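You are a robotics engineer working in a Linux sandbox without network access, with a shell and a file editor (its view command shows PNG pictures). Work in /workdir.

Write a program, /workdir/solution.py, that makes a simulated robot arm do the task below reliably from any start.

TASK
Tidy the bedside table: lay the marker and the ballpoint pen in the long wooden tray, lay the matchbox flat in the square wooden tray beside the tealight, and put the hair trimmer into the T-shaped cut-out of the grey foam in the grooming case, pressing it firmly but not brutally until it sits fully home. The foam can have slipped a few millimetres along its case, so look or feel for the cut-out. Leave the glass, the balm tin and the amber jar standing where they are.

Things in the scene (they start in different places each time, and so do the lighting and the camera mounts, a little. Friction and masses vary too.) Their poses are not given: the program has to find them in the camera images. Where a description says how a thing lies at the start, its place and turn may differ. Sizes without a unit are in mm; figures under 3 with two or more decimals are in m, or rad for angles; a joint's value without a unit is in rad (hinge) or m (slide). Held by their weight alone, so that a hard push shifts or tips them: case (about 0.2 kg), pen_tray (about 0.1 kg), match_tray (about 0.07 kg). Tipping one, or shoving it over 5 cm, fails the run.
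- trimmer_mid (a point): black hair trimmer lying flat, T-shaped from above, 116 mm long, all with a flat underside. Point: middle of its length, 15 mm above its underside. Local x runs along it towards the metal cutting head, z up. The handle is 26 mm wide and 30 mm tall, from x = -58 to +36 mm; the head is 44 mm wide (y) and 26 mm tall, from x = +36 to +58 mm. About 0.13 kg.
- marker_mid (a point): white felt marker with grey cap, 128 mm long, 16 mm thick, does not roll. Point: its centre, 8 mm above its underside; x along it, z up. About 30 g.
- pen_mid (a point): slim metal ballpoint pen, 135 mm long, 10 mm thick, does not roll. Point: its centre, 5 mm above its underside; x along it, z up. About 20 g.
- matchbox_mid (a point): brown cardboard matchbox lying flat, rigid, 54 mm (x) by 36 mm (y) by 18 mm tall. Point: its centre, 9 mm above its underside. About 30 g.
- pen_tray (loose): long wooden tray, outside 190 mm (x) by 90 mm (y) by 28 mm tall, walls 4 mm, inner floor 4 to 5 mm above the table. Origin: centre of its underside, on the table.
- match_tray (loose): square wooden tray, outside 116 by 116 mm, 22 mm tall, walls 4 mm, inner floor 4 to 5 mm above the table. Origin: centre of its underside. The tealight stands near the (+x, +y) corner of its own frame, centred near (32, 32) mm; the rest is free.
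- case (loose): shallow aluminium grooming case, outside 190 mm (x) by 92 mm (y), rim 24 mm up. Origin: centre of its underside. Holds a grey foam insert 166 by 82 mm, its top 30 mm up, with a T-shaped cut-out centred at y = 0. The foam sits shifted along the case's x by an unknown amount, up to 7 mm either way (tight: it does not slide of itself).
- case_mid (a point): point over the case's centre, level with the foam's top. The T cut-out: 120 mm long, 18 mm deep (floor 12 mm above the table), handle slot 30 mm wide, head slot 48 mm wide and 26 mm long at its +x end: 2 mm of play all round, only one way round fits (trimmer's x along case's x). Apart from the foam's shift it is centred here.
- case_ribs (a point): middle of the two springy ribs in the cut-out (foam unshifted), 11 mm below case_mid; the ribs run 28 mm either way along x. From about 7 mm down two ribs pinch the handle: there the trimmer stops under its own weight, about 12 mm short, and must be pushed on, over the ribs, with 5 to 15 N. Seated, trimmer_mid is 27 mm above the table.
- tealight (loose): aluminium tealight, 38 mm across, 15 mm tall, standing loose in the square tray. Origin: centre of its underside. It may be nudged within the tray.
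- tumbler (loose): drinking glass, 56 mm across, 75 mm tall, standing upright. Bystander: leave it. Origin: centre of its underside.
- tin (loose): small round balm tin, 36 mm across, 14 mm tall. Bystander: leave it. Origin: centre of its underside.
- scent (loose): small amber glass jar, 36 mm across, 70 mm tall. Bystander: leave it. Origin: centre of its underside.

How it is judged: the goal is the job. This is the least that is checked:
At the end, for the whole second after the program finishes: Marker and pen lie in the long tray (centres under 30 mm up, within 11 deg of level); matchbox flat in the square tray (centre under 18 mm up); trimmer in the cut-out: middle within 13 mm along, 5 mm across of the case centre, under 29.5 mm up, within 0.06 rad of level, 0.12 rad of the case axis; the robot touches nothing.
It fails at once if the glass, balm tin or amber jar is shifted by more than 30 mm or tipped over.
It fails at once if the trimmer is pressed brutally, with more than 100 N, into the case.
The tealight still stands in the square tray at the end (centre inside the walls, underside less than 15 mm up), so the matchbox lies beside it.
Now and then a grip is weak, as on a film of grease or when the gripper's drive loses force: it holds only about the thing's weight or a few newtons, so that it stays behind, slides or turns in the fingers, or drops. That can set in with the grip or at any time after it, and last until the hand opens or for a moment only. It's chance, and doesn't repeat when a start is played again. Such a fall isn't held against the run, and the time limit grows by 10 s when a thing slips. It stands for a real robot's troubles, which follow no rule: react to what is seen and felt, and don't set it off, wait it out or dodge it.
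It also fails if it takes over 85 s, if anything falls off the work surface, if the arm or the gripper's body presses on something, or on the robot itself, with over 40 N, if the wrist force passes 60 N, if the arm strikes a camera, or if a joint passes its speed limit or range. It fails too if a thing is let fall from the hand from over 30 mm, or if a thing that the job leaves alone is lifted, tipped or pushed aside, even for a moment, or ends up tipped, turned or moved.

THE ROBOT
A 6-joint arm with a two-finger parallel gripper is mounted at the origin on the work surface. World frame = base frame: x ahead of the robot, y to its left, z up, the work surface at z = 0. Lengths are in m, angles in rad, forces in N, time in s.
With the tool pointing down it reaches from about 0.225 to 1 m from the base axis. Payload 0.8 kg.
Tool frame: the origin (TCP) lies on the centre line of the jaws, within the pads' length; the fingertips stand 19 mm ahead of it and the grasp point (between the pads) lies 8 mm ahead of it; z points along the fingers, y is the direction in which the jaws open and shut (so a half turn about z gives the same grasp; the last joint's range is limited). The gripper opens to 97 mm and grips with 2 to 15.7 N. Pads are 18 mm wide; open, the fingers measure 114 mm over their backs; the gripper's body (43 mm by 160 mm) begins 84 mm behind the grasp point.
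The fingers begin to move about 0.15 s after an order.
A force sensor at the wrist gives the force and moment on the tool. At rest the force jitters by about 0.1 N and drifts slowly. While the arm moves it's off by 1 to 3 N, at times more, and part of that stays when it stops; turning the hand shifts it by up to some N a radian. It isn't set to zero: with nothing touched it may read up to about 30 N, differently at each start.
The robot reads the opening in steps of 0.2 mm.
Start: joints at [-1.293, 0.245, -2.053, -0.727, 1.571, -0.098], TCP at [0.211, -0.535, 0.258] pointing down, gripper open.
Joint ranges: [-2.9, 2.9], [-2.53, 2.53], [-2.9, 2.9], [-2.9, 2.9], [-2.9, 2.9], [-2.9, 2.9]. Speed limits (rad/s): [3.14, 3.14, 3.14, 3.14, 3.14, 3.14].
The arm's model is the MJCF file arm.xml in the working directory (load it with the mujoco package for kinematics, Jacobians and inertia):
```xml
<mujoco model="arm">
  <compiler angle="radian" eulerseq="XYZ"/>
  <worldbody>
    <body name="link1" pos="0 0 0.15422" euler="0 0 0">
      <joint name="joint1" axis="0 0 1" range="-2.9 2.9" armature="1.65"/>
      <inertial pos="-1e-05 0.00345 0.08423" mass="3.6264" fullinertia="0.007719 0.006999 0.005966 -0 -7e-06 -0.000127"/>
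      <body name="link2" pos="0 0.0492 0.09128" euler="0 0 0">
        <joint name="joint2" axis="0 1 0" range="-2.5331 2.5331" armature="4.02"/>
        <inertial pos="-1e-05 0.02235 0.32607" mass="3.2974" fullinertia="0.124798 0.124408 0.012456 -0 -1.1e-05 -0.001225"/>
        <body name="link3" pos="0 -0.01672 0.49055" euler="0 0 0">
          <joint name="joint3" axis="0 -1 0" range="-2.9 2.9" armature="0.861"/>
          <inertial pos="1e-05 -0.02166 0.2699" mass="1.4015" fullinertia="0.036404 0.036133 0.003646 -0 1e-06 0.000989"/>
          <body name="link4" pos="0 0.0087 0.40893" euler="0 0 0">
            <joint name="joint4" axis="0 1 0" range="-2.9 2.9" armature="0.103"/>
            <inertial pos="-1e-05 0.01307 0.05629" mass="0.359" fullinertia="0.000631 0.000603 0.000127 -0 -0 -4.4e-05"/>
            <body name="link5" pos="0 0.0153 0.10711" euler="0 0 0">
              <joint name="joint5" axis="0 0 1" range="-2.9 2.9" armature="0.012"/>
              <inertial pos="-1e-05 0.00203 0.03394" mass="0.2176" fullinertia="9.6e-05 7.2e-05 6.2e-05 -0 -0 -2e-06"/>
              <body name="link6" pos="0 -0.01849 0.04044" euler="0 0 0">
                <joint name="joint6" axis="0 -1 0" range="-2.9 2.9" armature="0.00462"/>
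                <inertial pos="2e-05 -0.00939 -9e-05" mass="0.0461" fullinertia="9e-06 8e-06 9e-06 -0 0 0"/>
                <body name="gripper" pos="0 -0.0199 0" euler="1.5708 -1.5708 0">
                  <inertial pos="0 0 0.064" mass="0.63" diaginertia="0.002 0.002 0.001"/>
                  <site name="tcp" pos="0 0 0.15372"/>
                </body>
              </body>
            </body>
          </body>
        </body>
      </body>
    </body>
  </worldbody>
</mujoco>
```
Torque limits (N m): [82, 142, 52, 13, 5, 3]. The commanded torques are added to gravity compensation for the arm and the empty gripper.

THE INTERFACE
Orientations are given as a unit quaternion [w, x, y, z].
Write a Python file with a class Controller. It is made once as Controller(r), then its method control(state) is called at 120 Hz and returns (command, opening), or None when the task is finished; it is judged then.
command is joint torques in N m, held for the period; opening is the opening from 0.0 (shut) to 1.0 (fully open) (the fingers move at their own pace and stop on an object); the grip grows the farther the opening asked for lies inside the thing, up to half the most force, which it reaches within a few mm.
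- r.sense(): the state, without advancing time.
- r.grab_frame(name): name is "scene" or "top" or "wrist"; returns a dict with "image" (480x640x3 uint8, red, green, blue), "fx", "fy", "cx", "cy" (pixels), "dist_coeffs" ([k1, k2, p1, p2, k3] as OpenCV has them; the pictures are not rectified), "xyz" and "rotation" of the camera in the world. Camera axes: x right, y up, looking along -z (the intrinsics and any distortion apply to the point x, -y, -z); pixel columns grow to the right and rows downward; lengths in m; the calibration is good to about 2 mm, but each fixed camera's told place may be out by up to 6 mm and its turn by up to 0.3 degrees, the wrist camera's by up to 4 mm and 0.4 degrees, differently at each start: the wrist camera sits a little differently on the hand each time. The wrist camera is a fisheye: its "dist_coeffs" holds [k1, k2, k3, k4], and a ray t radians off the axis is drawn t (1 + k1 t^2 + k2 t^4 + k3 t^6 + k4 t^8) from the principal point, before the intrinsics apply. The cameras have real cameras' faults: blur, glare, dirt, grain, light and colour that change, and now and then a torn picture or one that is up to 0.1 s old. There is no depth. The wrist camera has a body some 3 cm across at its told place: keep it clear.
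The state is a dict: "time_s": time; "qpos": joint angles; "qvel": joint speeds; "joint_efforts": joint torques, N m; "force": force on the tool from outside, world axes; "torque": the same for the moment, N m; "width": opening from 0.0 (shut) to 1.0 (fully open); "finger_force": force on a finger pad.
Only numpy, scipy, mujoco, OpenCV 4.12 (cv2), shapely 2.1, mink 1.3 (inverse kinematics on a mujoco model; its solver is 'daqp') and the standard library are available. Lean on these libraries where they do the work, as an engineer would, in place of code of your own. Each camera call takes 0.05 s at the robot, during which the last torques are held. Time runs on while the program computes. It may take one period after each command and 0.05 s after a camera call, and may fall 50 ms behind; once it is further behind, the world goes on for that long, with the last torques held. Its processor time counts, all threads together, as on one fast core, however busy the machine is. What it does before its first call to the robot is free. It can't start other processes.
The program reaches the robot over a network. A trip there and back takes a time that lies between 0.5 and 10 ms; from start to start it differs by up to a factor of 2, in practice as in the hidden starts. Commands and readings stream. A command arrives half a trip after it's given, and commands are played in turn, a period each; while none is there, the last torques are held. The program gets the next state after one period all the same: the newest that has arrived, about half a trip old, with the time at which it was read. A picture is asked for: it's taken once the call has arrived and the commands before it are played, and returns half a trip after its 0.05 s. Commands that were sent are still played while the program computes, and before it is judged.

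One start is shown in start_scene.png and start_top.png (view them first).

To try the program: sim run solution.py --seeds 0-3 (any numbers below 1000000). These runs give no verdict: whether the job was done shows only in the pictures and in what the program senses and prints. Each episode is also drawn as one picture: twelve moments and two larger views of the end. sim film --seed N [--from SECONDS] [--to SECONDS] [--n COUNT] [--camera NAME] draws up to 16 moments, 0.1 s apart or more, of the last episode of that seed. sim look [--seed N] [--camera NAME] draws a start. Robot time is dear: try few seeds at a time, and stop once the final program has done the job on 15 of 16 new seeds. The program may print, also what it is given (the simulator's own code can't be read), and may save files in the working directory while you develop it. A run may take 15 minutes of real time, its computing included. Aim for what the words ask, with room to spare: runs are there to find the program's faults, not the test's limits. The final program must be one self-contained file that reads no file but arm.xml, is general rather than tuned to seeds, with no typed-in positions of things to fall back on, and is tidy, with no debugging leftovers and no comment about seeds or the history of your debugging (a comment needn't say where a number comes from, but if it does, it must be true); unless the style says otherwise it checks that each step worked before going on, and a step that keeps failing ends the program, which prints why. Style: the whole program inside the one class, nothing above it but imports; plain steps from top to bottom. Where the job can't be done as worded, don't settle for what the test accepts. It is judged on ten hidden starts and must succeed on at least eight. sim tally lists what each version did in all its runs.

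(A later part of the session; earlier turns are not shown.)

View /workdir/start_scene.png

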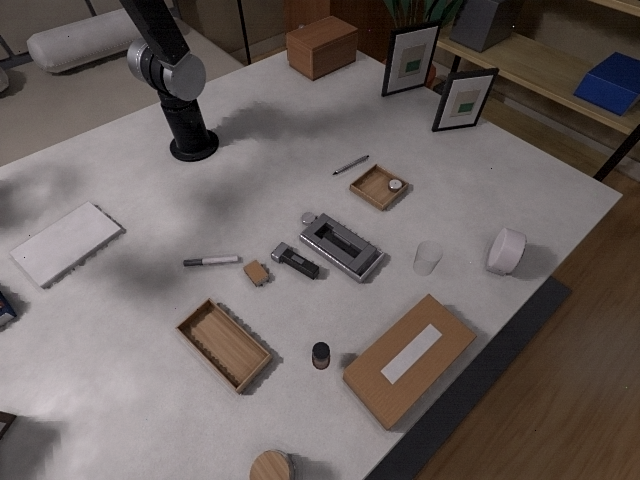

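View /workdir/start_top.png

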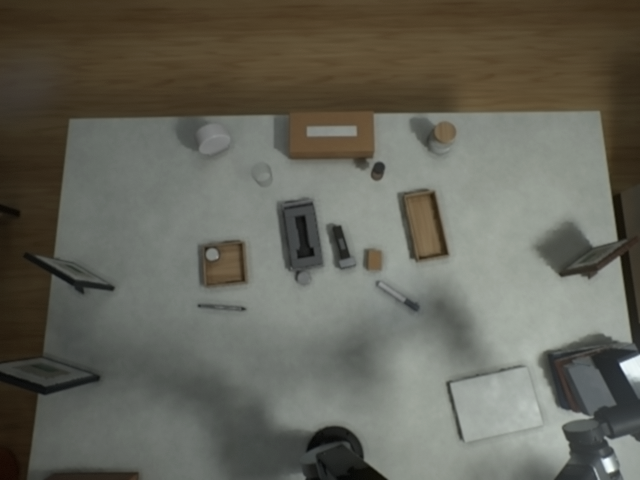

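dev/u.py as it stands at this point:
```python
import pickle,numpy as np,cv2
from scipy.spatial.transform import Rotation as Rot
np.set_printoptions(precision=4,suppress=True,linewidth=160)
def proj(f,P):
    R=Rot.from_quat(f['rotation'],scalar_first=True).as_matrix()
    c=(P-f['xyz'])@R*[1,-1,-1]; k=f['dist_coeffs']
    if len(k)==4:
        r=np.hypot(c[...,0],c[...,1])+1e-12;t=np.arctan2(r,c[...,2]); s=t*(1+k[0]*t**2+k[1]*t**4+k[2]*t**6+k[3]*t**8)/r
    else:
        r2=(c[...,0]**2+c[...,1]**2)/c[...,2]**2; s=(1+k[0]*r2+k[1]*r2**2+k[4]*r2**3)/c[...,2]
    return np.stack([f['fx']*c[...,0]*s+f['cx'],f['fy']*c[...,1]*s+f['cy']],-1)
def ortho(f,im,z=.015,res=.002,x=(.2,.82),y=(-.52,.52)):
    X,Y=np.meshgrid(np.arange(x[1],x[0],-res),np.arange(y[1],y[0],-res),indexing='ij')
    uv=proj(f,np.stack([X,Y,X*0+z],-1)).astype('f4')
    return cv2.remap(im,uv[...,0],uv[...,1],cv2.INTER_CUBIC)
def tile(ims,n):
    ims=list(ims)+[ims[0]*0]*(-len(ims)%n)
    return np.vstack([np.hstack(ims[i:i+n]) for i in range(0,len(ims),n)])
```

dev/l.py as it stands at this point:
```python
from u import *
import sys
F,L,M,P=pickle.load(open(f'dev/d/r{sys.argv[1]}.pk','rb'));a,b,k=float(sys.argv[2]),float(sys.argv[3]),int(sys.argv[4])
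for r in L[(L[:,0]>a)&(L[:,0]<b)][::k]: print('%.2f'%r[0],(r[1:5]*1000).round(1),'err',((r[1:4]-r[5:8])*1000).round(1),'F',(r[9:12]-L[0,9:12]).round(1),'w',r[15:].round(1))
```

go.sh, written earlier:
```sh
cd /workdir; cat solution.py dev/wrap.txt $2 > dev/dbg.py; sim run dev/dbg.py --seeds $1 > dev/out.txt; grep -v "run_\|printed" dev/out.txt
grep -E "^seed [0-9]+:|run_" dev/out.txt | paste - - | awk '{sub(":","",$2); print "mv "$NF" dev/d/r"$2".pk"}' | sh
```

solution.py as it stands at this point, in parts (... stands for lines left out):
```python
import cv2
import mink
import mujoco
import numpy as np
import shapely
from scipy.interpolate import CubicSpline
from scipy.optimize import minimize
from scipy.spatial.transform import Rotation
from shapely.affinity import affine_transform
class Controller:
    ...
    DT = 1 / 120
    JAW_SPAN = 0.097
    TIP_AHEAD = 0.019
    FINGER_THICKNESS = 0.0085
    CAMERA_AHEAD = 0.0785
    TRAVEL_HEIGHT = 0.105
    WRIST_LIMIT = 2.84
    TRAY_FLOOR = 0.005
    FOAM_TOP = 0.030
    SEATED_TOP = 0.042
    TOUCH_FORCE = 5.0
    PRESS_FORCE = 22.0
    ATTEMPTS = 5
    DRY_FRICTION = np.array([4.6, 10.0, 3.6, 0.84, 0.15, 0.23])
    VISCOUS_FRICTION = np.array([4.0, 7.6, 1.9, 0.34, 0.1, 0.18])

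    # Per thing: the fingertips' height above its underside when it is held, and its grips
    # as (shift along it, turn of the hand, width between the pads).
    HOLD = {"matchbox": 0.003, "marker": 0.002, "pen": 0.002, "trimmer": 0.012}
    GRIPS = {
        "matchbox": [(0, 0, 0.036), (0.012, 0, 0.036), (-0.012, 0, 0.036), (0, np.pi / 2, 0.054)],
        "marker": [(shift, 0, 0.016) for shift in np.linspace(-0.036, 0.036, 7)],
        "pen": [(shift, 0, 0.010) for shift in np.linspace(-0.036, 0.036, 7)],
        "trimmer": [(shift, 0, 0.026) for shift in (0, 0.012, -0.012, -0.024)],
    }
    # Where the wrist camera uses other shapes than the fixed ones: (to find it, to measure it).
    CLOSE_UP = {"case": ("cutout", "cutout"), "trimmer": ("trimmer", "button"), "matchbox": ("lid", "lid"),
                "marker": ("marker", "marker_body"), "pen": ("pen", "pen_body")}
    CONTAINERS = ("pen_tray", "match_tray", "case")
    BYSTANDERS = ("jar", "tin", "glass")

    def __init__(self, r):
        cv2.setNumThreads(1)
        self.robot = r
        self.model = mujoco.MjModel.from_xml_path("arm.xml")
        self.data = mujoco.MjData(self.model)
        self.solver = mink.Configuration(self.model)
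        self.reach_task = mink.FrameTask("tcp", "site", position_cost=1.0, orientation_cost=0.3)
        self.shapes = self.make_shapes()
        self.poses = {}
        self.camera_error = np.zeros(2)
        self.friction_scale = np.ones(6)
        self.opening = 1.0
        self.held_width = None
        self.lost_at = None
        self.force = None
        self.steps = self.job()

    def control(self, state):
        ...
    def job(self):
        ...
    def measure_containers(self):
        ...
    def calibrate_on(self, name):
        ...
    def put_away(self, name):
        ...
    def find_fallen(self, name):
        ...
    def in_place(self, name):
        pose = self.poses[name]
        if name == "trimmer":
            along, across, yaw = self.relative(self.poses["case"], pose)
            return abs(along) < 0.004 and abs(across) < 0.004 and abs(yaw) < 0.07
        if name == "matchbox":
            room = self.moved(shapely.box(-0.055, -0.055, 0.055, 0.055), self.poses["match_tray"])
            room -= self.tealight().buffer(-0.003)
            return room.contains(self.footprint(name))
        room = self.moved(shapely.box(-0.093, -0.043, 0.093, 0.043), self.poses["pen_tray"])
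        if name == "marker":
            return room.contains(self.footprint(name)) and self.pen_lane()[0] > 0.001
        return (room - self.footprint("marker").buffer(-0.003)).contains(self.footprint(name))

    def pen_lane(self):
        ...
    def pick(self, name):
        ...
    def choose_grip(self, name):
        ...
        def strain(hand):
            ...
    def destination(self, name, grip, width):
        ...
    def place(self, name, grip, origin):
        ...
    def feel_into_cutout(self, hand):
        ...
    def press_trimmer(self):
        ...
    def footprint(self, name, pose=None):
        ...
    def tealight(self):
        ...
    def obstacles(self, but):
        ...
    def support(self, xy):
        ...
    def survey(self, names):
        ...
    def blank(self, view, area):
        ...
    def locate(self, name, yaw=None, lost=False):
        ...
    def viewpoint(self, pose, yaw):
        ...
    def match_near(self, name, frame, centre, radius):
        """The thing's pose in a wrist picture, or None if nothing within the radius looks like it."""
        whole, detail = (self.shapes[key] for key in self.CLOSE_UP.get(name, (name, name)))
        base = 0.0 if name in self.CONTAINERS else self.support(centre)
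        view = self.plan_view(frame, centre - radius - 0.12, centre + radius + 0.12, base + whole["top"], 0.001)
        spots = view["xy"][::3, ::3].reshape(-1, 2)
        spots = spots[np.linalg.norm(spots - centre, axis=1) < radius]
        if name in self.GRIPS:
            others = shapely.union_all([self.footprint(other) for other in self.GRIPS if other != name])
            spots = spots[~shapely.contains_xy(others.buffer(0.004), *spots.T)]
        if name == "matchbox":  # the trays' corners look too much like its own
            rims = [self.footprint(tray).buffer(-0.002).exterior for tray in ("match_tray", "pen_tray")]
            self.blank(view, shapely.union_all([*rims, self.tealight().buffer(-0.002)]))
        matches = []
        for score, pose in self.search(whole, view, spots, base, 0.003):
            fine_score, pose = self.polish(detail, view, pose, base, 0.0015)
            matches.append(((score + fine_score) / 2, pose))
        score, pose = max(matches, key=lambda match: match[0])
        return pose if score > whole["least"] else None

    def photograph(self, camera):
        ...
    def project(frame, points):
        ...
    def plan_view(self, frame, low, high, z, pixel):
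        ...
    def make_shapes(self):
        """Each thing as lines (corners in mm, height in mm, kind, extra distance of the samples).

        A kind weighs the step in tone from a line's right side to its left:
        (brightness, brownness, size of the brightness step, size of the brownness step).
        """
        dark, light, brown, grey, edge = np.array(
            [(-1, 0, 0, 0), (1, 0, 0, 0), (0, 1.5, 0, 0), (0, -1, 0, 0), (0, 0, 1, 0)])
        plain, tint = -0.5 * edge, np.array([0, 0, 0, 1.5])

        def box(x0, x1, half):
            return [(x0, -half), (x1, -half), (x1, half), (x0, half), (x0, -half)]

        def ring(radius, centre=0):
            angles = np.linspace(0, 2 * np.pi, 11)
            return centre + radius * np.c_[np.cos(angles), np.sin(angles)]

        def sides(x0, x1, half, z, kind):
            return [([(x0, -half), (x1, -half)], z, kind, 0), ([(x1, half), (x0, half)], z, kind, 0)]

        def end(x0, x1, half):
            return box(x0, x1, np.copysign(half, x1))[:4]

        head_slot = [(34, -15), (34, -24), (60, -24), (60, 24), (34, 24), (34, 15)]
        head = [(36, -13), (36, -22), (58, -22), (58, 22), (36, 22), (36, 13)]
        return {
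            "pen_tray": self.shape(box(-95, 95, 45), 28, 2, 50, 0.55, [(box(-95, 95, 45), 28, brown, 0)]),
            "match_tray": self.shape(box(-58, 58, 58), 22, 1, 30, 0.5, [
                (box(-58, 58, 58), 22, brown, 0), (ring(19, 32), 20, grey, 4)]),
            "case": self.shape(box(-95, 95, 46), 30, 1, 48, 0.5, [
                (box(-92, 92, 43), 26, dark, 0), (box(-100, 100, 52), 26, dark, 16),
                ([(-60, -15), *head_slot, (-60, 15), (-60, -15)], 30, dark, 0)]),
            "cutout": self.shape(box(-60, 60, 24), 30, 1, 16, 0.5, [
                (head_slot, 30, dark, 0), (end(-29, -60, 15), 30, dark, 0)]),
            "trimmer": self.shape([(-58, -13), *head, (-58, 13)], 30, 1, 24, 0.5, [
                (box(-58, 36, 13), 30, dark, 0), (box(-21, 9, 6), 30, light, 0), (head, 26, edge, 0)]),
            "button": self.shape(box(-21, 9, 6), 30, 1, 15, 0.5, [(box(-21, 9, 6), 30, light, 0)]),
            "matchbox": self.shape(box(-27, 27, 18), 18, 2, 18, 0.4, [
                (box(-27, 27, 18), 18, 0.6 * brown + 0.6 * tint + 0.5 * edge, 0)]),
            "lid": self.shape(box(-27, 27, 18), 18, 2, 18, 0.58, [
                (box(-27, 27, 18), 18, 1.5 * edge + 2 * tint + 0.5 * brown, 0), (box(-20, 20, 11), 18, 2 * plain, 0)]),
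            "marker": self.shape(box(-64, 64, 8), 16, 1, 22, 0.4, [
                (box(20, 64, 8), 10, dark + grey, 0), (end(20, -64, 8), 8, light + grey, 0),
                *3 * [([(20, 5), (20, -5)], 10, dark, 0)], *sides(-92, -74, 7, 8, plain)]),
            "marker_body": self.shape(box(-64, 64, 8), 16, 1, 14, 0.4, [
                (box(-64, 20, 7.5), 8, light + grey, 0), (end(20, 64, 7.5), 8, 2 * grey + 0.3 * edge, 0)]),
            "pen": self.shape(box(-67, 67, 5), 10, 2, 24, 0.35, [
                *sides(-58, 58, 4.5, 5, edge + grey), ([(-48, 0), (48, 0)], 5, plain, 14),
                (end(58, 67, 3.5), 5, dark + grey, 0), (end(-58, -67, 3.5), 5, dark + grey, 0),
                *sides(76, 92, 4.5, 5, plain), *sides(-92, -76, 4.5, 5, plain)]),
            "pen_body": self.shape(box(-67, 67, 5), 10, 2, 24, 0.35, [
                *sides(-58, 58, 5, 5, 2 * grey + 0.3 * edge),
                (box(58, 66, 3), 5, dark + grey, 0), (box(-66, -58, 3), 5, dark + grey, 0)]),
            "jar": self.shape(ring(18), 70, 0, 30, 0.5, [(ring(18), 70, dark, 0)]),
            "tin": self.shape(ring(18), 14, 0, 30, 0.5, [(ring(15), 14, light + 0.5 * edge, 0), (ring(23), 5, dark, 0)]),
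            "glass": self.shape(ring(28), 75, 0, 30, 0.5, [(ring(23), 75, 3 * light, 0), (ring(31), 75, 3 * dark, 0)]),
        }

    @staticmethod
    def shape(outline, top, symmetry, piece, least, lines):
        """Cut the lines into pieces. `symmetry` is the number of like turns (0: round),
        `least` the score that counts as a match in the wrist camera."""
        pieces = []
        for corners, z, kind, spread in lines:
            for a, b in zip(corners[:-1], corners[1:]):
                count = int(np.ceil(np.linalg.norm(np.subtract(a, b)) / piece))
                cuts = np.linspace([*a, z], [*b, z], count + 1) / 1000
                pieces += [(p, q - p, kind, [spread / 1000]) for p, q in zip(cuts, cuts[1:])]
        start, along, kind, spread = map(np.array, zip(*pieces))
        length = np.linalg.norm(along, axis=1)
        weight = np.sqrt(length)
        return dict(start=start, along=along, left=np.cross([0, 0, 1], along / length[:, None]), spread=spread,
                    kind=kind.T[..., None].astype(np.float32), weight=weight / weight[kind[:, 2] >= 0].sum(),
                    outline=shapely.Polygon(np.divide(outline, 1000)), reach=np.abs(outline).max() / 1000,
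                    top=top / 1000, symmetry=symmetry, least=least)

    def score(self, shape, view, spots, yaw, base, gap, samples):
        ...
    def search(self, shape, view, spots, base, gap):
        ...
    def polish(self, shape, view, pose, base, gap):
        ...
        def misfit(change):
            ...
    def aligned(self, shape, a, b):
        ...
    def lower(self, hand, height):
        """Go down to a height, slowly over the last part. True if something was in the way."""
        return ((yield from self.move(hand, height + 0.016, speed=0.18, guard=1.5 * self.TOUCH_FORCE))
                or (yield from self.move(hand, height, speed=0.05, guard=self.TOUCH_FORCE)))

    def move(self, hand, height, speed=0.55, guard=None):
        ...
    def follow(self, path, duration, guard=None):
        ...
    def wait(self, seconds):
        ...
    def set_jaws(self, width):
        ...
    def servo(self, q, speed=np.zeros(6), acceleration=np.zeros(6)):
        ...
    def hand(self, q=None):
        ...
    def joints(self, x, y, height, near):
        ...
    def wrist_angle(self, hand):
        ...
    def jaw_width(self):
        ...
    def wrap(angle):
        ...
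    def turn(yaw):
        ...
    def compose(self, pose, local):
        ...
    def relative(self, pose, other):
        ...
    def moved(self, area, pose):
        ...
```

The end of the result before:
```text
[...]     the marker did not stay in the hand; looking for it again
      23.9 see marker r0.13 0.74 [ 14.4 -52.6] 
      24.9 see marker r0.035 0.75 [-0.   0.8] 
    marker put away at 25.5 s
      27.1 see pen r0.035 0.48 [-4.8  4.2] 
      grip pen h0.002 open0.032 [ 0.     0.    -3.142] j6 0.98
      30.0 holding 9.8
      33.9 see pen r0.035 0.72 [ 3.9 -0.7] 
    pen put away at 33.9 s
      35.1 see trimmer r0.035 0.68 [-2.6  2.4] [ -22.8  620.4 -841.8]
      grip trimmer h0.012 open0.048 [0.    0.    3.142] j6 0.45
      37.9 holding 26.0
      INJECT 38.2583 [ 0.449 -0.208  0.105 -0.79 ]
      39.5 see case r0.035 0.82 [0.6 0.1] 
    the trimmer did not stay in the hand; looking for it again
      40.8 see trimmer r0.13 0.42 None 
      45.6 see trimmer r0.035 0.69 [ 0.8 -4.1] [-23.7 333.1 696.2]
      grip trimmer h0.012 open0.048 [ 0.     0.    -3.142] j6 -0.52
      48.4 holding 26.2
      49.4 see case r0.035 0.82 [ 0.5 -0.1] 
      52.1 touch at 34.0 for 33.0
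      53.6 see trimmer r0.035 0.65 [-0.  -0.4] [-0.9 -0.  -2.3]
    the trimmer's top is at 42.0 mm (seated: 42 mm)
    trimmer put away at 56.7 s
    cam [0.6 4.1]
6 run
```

```bash
cd /workdir; python - <<'E'
import pickle,numpy as np,cv2,sys
sys.path.insert(0,'dev');from u import *
o=[]
for s,ts in [(6,[23.7,29.3]),(10,[13.8,18.6]),(4,[43.5,55.4,58.8,73.8])]:
    F,L,M,P=pickle.load(open(f'dev/d/r{s}.pk','rb'))
    for t in ts:
        n,i,ce,r,p,sc,poses=min(M,key=lambda m:abs(F[m[1]]['t']-t));f=F[i]
        a=ortho(f,f['image'].astype('f4'),.015,.0008,(ce[0]-.16,ce[0]+.1601),(ce[1]-.16,ce[1]+.1601))[:400,:400];a=np.clip(a/np.percentile(a,80)*200,0,255).astype('u1')[...,::-1].copy()
        if p is not None:
            for d in (-.06,0,.06): cv2.circle(a,(int((ce[1]+.16-p[1]-d*np.sin(p[2]))/.0008),int((ce[0]+.16-p[0]-d*np.cos(p[2]))/.0008)),2,(0,0,255),-1)
        o.append(a)
cv2.imwrite('m.png',tile(o,4))
E
python dev/l.py 4 65 72.5 20
```

View /workdir/m.png

```text
65.01 [ 648.5  298.1   73.5 -242.4] err [-0.5 -0.4  1.1] F [ 0.4  0.2 -1.7] w [26.   7.9  0.   0. ]
65.17 [ 648.9  298.2   51.2 -242.4] err [-0.1 -0.2  0.4] F [ 0.7  0.2 -1.6] w [26.   7.9  0.   0. ]
65.34 [ 649.1  298.3   49.  -242.4] err [ 0.1 -0.1  0.2] F [ 0.9  0.4 -0.6] w [26.   7.9  0.   0. ]
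65.51 [ 649.2  298.4   43.8 -242.4] err [ 0.2 -0.   0.5] F [ 0.8  0.6 -0.2] w [26.   7.8  0.   0. ]
65.67 [ 650.4  298.7   38.5 -244.1] err [-0.2 -0.1 -0.5] F [-1.1 -0.8 -1.9] w [26.   7.8  0.   0. ]
65.84 [ 650.5  298.8   40.9 -244. ] err [ 0.  -0.  -0.1] F [0.8 0.5 0.7] w [26.   7.9  0.   0. ]
66.01 [ 650.3  298.7   41.5 -244. ] err [-0.3  0.1 -0.1] F [ 0.1  0.6 -0.6] w [26.   7.8  0.   0. ]
66.17 [ 651.4  298.    41.8 -245.6] err [-0.   0.1  0.2] F [0.8 0.5 0. ] w [26.   7.8  0.   0. ]
66.34 [ 651.9  298.2   40.5 -245.6] err [ 0.  -0.  -0.2] F [0. 1. 3.] w [26.   7.9  0.   0. ]
66.51 [ 651.8  298.1   42.3 -245.7] err [-0.1 -0.1 -0.1] F [ 0.8  0.3 -1.3] w [26.   7.8  0.   0. ]
66.67 [ 651.6  298.    43.4 -245.6] err [-0.1 -0.2 -0.2] F [ 0.9 -0.1 -1.2] w [26.   7.8  0.   0. ]
66.84 [ 646.6  299.1   43.4 -247.1] err [-0.3  0.1 -0.1] F [ 0.9 -0.2 -1.2] w [26.   7.8  0.   0. ]
67.01 [ 646.4  299.    42.4 -247.1] err [-0.1 -0.  -0. ] F [ 1.  -0.9 -0.4] w [26.   7.8  0.   0. ]
67.17 [ 647.3  299.4   40.5 -247.1] err [ 0.  -0.  -0.1] F [ 0.4 -0.4 -0.4] w [26.   7.8  0.   0. ]
67.34 [ 647.   299.3   42.9 -247. ] err [-0.3 -0.1 -0.3] F [ 0.1  0.1 -1.5] w [26.   7.8  0.   0. ]
67.51 [ 647.8  299.6   43.1 -246.7] err [-0.4 -0.2 -0.3] F [ 0.7  0.2 -1.3] w [26.   7.8  0.   0. ]
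67.67 [ 649.3  300.1   43.1 -242.2] err [-0.2 -0.2 -0.3] F [ 0.2  0.1 -1.2] w [26.   7.8  0.   0. ]
67.84 [ 649.9  300.4   40.5 -244. ] err [0.4 0.  0.8] F [-1.4 -0.3  4.5] w [26.   7.9  0.   0. ]
68.01 [ 650.   300.3   41.4 -244.1] err [-0.  -0.1 -0.1] F [ 0.3 -0.4 -0.8] w [26.   7.8  0.   0. ]
68.17 [ 649.9  300.3   42.9 -244.1] err [-0.2 -0.  -0.3] F [-0.1  0.1 -1. ] w [26.   7.8  0.   0. ]
68.34 [ 648.7  296.9   43.1 -239.8] err [-0. -0.  0.] F [ 0.4  0.5 -0.2] w [26.   7.8  0.   0. ]
68.51 [ 648.7  296.6   42.7 -242.9] err [0.1 0.1 0.3] F [0.3 0.6 2.4] w [26.   7.8  0.   0. ]
68.67 [ 649.7  297.    40.1 -242.9] err [-0.   0.  -0.2] F [0.1 1.1 1.4] w [26.   7.8  0.   0. ]
68.84 [ 649.8  296.9   42.7 -243. ] err [ 0.  -0.1 -0. ] F [ 0.3  0.  -1.1] w [26.   7.8  0.   0. ]
69.01 [ 650.2  297.5   43.1 -245.6] err [-0.1 -0.1 -0. ] F [ 0.3  0.  -1.1] w [26.   7.8  0.   0. ]
69.17 [ 651.7  299.7   42.9 -247.7] err [-0.2 -0.1 -0.2] F [ 0.1 -0.3 -0.7] w [26.   7.8  0.   0. ]
69.34 [ 651.7  299.6   42.  -246. ] err [-0.  -0.  -0.2] F [ 0.7 -1.1  0.5] w [26.   7.8  0.   0. ]
69.51 [ 651.7  299.7   44.3 -246. ] err [-0.1  0.1 -0.2] F [ 0.4 -0.5 -0.7] w [26.   7.8  0.   0. ]
69.67 [ 650.6  299.6   44.6 -245.5] err [-0.3 -0.3 -0.5] F [ 0.8 -0.9 -0.8] w [26.   7.8  0.   0. ]
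69.84 [ 646.7  300.9   44.8 -246.7] err [-0.4 -0.1 -0.3] F [ 0.7  0.1 -1. ] w [26.   7.8  0.   0. ]
70.01 [ 646.7  300.9   42.8 -246.7] err [-0.3 -0.1 -0.2] F [ 0.5 -0.6 -0.7] w [26.   7.8  0.   0. ]
70.17 [ 647.4  301.    40.2 -246.8] err [ 0.  -0.1 -0.2] F [ 0.4 -1.   0.1] w [26.   7.8  0.   0. ]
70.34 [ 647.1  301.    42.6 -246.7] err [-0.4 -0.1 -0.3] F [ 0.6 -0.2 -1. ] w [26.   7.8  0.   0. ]
70.51 [ 646.6  299.5   42.7 -240.5] err [-0.3  0.1 -0.4] F [ 0.6  1.3 -0.3] w [26.   7.8  0.   0. ]
70.67 [ 646.2  297.2   43.2 -240.3] err [0.1 0.1 0.1] F [ 0.6  0.1 -0.2] w [26.   7.8  0.   0. ]
70.84 [ 647.3  297.7   40.9 -243.2] err [1.2 0.6 1.4] F [-0.4  0.5  4.2] w [26.   7.9  0.   0. ]
71.01 [ 647.6  297.7   41.1 -243.3] err [0.2 0.  0.1] F [ 0.2 -0.1  0.2] w [26.   7.8  0.   0. ]
71.17 [ 647.4  297.7   42.8 -243.3] err [ 0.  -0.1 -0.1] F [ 0.2 -0.4 -1.4] w [26.   7.8  0.   0. ]
71.34 [ 650.   296.2   42.5 -240.9] err [-0.2 -0.1 -0.4] F [-0.9  0.9 -0.3] w [26.   7.8  0.   0. ]
71.51 [ 650.6  295.9   42.3 -241.6] err [-0.3 -0.1 -0.1] F [ 0.4  0.5 -0.1] w [26.   7.8  0.   0. ]
71.67 [ 651.2  296.1   40.7 -242.8] err [ 0.  -0.  -0.2] F [0.2 0.6 0.3] w [26.   7.8  0.   0. ]
71.84 [ 651.1  296.    43.3 -242.8] err [-0.1 -0.1 -0.2] F [ 0.1  0.1 -0.5] w [26.   7.8  0.   0. ]
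72.01 [ 649.9  296.8   43.1 -250.1] err [-0.4 -0.3 -0.6] F [ 0.2 -0.2 -1.3] w [26.   7.8  0.   0. ]
72.17 [ 648.5  298.4   43.2 -245.5] err [-0.6 -0.1 -0.5] F [ 0.1  0.4 -0.8] w [26.   7.8  0.   0. ]
72.34 [ 649.5  298.7   40.8 -245.5] err [0.5 0.3 0.7] F [-0.7 -0.3  4.4] w [26.   7.9  0.   0. ]
```

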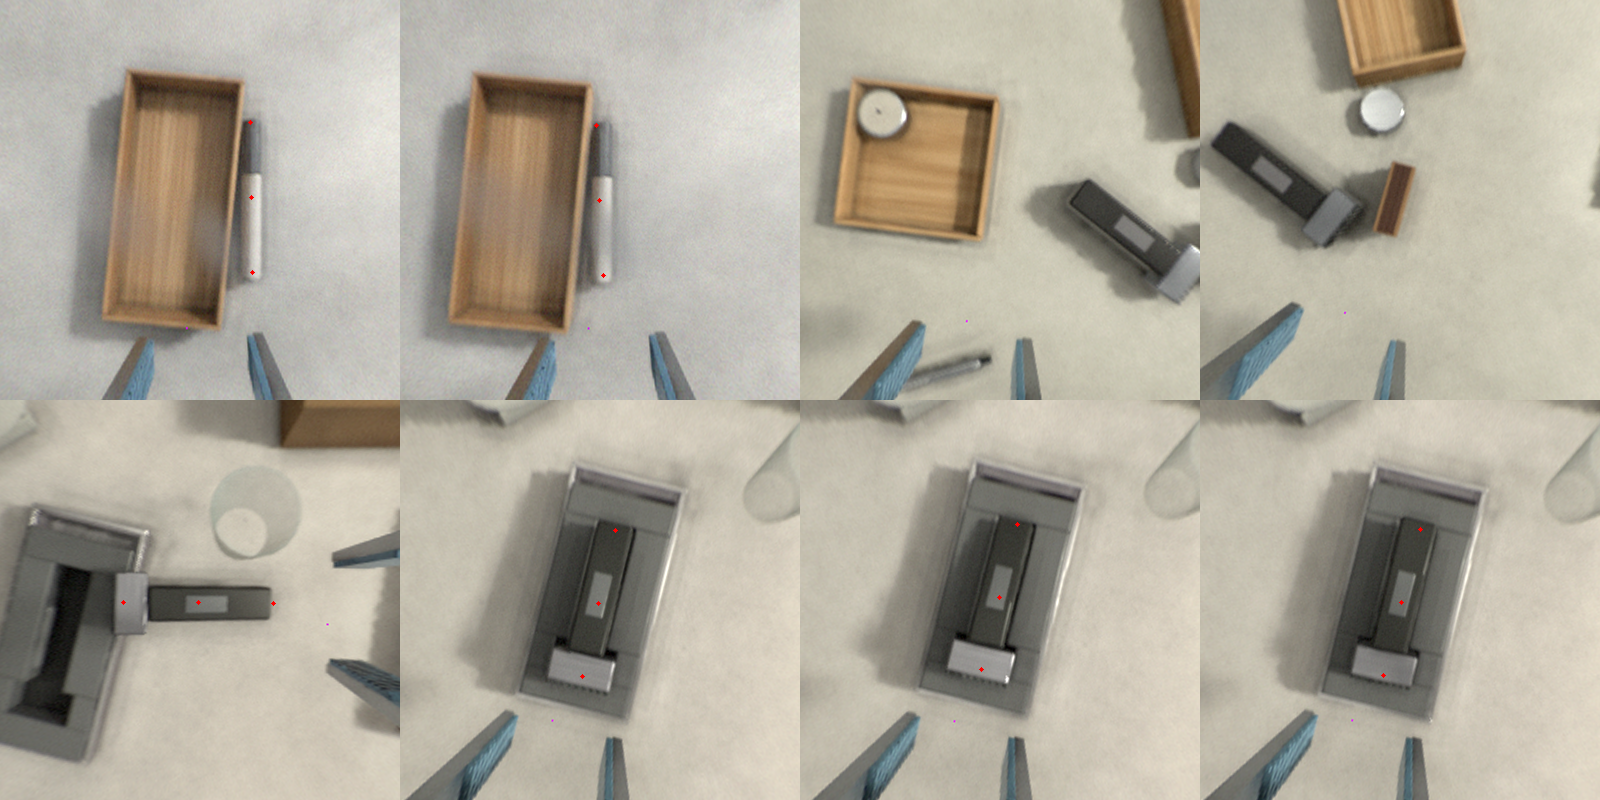

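```bash
cd /workdir; python - <<'E'
import re
s=open('solution.py').read()
def rep(a,b):
    global s
    assert s.count(a)>=1,a
    s=s.replace(a,b)
i=s.index("    # Where the wrist camera uses");j=s.index("    CONTAINERS = (")
s=s[:i]+'''    # For the wrist camera: (shape to find it by, shape to measure it by, least score of a match).
    CLOSE_UP = {
        "pen_tray": ("pen_tray", "pen_tray", 0.5),
        "match_tray": ("match_tray", "match_tray", 0.5),
        "case": ("cutout", "cutout", 0.5),
        "matchbox": ("lid", "lid", 0.58),
        "marker": ("marker", "marker_body", 0.36),
        "pen": ("pen", "pen_body", 0.35),
        "trimmer": ("trimmer", "button", 0.5),
    }
'''+s[j:]
s=re.sub(r"(self\.shape\(.*?, \d+, \d, \d+), 0\.\d+, \[",r"\1, [",s)
rep('''        whole, detail = (self.shapes[key] for key in self.CLOSE_UP.get(name, (name, name)))
''','''        whole, detail, least = self.CLOSE_UP[name]
        whole, detail = self.shapes[whole], self.shapes[detail]
''')
rep('score > whole["least"]','score > least')
rep('''def shape(outline, top, symmetry, piece, least, lines):
        """Cut the lines into pieces. `symmetry` is the number of like turns (0: round),
        `least` the score that counts as a match in the wrist camera."""''','''def shape(outline, top, symmetry, piece, lines):
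        """Cut the lines into pieces at most `piece` long. `symmetry` counts the like turns (0: round)."""''')
rep(", symmetry=symmetry, least=least)",", symmetry=symmetry)")
rep('''        """Each thing as lines (corners in mm, height in mm, kind, extra distance of the samples).
''','''        """Each thing as a footprint and lines (corners, height, kind, extra distance of the samples), in mm.
''')
rep('''        return ((yield from self.move(hand, height + 0.016, speed=0.18, guard=1.5 * self.TOUCH_FORCE))
                or (yield from self.move(hand, height, speed=0.05, guard=self.TOUCH_FORCE)))
''','''        yield from self.move(hand, height + 0.016, speed=0.18, guard=1.5 * self.TOUCH_FORCE)
        return (yield from self.move(hand, height, speed=0.05, guard=self.TOUCH_FORCE))
''')
rep("np.linspace(-0.036, 0.036, 7)","np.linspace(-0.052, 0.052, 9)")
rep("abs(along) < 0.004 and","abs(along) < 0.0035 and")
rep('''        self.force = None
''','''        self.force = None
        self.state = self.goal = self.home = None
''')
open('solution.py','w').write(s)
E
cat > dev/x_lim.txt <<'E'

class Controller(Controller):
    def job(s):
        s.home=s.hand(); s.goal=(np.array(s.state['qpos']),np.zeros(6))
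        for xy in [(.3,-.2),(.62,0)]:
            for j in (2.84,-2.84):
                yield from s.move((*xy,s.wrist_angle((*xy,0))-j),.12); print(s.state['qpos'].round(2))
E
cat > dev/x_clip.txt <<'E'

class Controller(Controller):
    WRIST_LIMIT=1.93
    def put_away(s,n):
        if n=='trimmer': yield from super().put_away(n)
E
cat > dev/x_off.txt <<'E'

class Controller(Controller):
    def put_away(s,n):
        if n=='trimmer': yield from super().put_away(n)
    def destination(s,n,g,w):
        return super().destination(n,g,w)+[.0005,-.003,0]
E
sh dev/go.sh 8 dev/x_lim.txt;sh dev/go.sh 8 dev/x_clip.txt; sh dev/go.sh 16,2 dev/x_off.txt
```

```text
seed 8: ran (17.31 s)
  peaks (forces smoothed over 0.04 s; joint_speed as a share of its limit): {'wrist_N': 0.41, 'joint_speed': 0.74}
    [-0.75  0.21 -2.67 -1.3   1.57  2.84]
    [-0.75  0.21 -2.67 -1.3   1.57 -2.84]
    [-0.09  0.52 -2.04 -0.98  1.57  2.84]
    [-0.09  0.52 -2.04 -0.98  1.57 -2.84]
    cam [0. 0.]
seed 8 drawn, picture: /workdir/pics/film_55_8.png
1 run
seed 8: ran (63.84 s, 4.03 s of it while the program computed)
  peaks (forces smoothed over 0.04 s; joint_speed as a share of its limit): {'wrist_N': 6.12, 'joint_speed': 0.75}
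      5.8 see pen_tray r0.035 0.74 [ 6.4 -5.9] 
      7.7 see pen_tray r0.035 0.75 [-1.1  1.3] 
      8.8 see match_tray r0.035 0.74 [ 3.4 -0.4] 
      10.3 see case r0.035 0.82 [-0.5  0.9] 
    matchbox put away at 10.3 s
    marker put away at 10.3 s
    pen put away at 10.3 s
      12.1 see trimmer r0.035 0.78 [-4.4  1. ] [  151.4   638.8 -3000.1]
      grip trimmer h0.012 open0.048 [ 0.     0.    -3.142] j6 2.23
      16.9 holding 31.5
    the trimmer sits askew between the pads; laying it back on the table
      18.2 touch at 11.7 for 3.0
      21.9 see trimmer r0.035 0.78 [-0.1  0.2] [  151.2   639.  -2951.3]
      grip trimmer h0.012 open0.048 [ 0.     0.    -3.142] j6 2.18
      27.0 holding 30.5
    the trimmer sits askew between the pads; laying it back on the table
      28.3 touch at 11.7 for 3.0
      32.1 see trimmer r0.035 0.78 [-0.1  0.1] [  151.1   639.1 -2938.4]
      grip trimmer h0.012 open0.048 [ 0.     0.    -3.142] j6 2.17
      37.1 holding 30.0
    the trimmer sits askew between the pads; laying it back on the table
      38.4 touch at 11.7 for 3.0
      42.2 see trimmer r0.035 0.78 [-0.1  0.1] [  151.3   639.2 -2898.4]
      grip trimmer h0.012 open0.048 [ 0.     0.    -3.142] j6 2.13
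      47.2 holding 29.3
    the trimmer sits askew between the pads; laying it back on the table
      48.6 touch at 11.7 for 3.0
      52.4 see trimmer r0.035 0.78 [-0.1  0.3] [  151.1   638.9 -2864.9]
      grip trimmer h0.012 open0.048 [ 0.     0.    -3.142] j6 2.10
      57.4 holding 28.7
    the trimmer sits askew between the pads; laying it back on the table
      58.7 touch at 11.7 for 3.0
      62.5 see trimmer r0.035 0.78 [-0.2  0.2] [  151.2   638.9 -2849. ]
    Stopped at 62.5 s: the trimmer is not in its place after 5 attempts
    cam [-0.   1.1]
seed 8 drawn, picture: /workdir/pics/film_56_8.png
1 run
seed 16: ran (24.51 s, 2.12 s of it while the program computed)
  peaks (forces smoothed over 0.04 s; joint_speed as a share of its limit): {'wrist_N': 21.12, 'joint_speed': 0.74}
      4.1 see match_tray r0.035 0.74 [3.2 1.2] 
      6.0 see match_tray r0.035 0.73 [-2.5 -0.5] 
      7.2 see case r0.035 0.79 [5.5 0. ] 
      8.4 see pen_tray r0.035 0.76 [2.5 5.1] 
    matchbox put away at 8.4 s
    marker put away at 8.4 s
    pen put away at 8.4 s
      9.7 see trimmer r0.035 0.74 [-0.8  5.8] [ 135.1  107.9 -530.1]
      grip trimmer h0.012 open0.048 [0.    0.    3.142] j6 0.06
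      12.4 holding 26.0
      13.8 see case r0.035 0.78 [-0.2  0. ] 
      16.1 touch at 41.6 for 33.0
      20.1 see trimmer r0.035 0.65 [-0.4  0.5] [-1.   0.5 12. ]
    the trimmer's top is at 42.0 mm (seated: 42 mm)
    trimmer put away at 23.2 s
    cam [-1.4  0.7]
seed 2: ran (25.23 s, 2.58 s of it while the program computed)
  peaks (forces smoothed over 0.04 s; joint_speed as a share of its limit): {'wrist_N': 19.41, 'joint_speed': 0.74}
      4.7 see match_tray r0.035 0.71 [-4.5 -3.9] 
      6.7 see match_tray r0.035 0.74 [-1.8 -3. ] 
      8.1 see pen_tray r0.035 0.76 [-4.  -4.7] 
      9.2 see case r0.035 0.77 [-8.8 -3.9] 
    matchbox put away at 9.2 s
    marker put away at 9.2 s
    pen put away at 9.2 s
      10.1 see trimmer r0.035 0.71 [-0.9  2.8] [111.3 139.7 292.8]
      grip trimmer h0.012 open0.048 [0.    0.    3.142] j6 0.44
      12.8 holding 26.0
      14.4 see case r0.035 0.74 [ 0.3 -0.1] 
      16.9 touch at 41.6 for 33.0
      20.9 see trimmer r0.035 0.60 [0.2 0.4] [-1.8 -0.5  2.7]
    the trimmer's top is at 42.0 mm (seated: 42 mm)
    trimmer put away at 23.9 s
    cam [-2.1 -0.8]
seed 2 drawn, picture: /workdir/pics/film_58_2.png
seed 16 drawn, picture: /workdir/pics/film_58_16.png
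2 run
```

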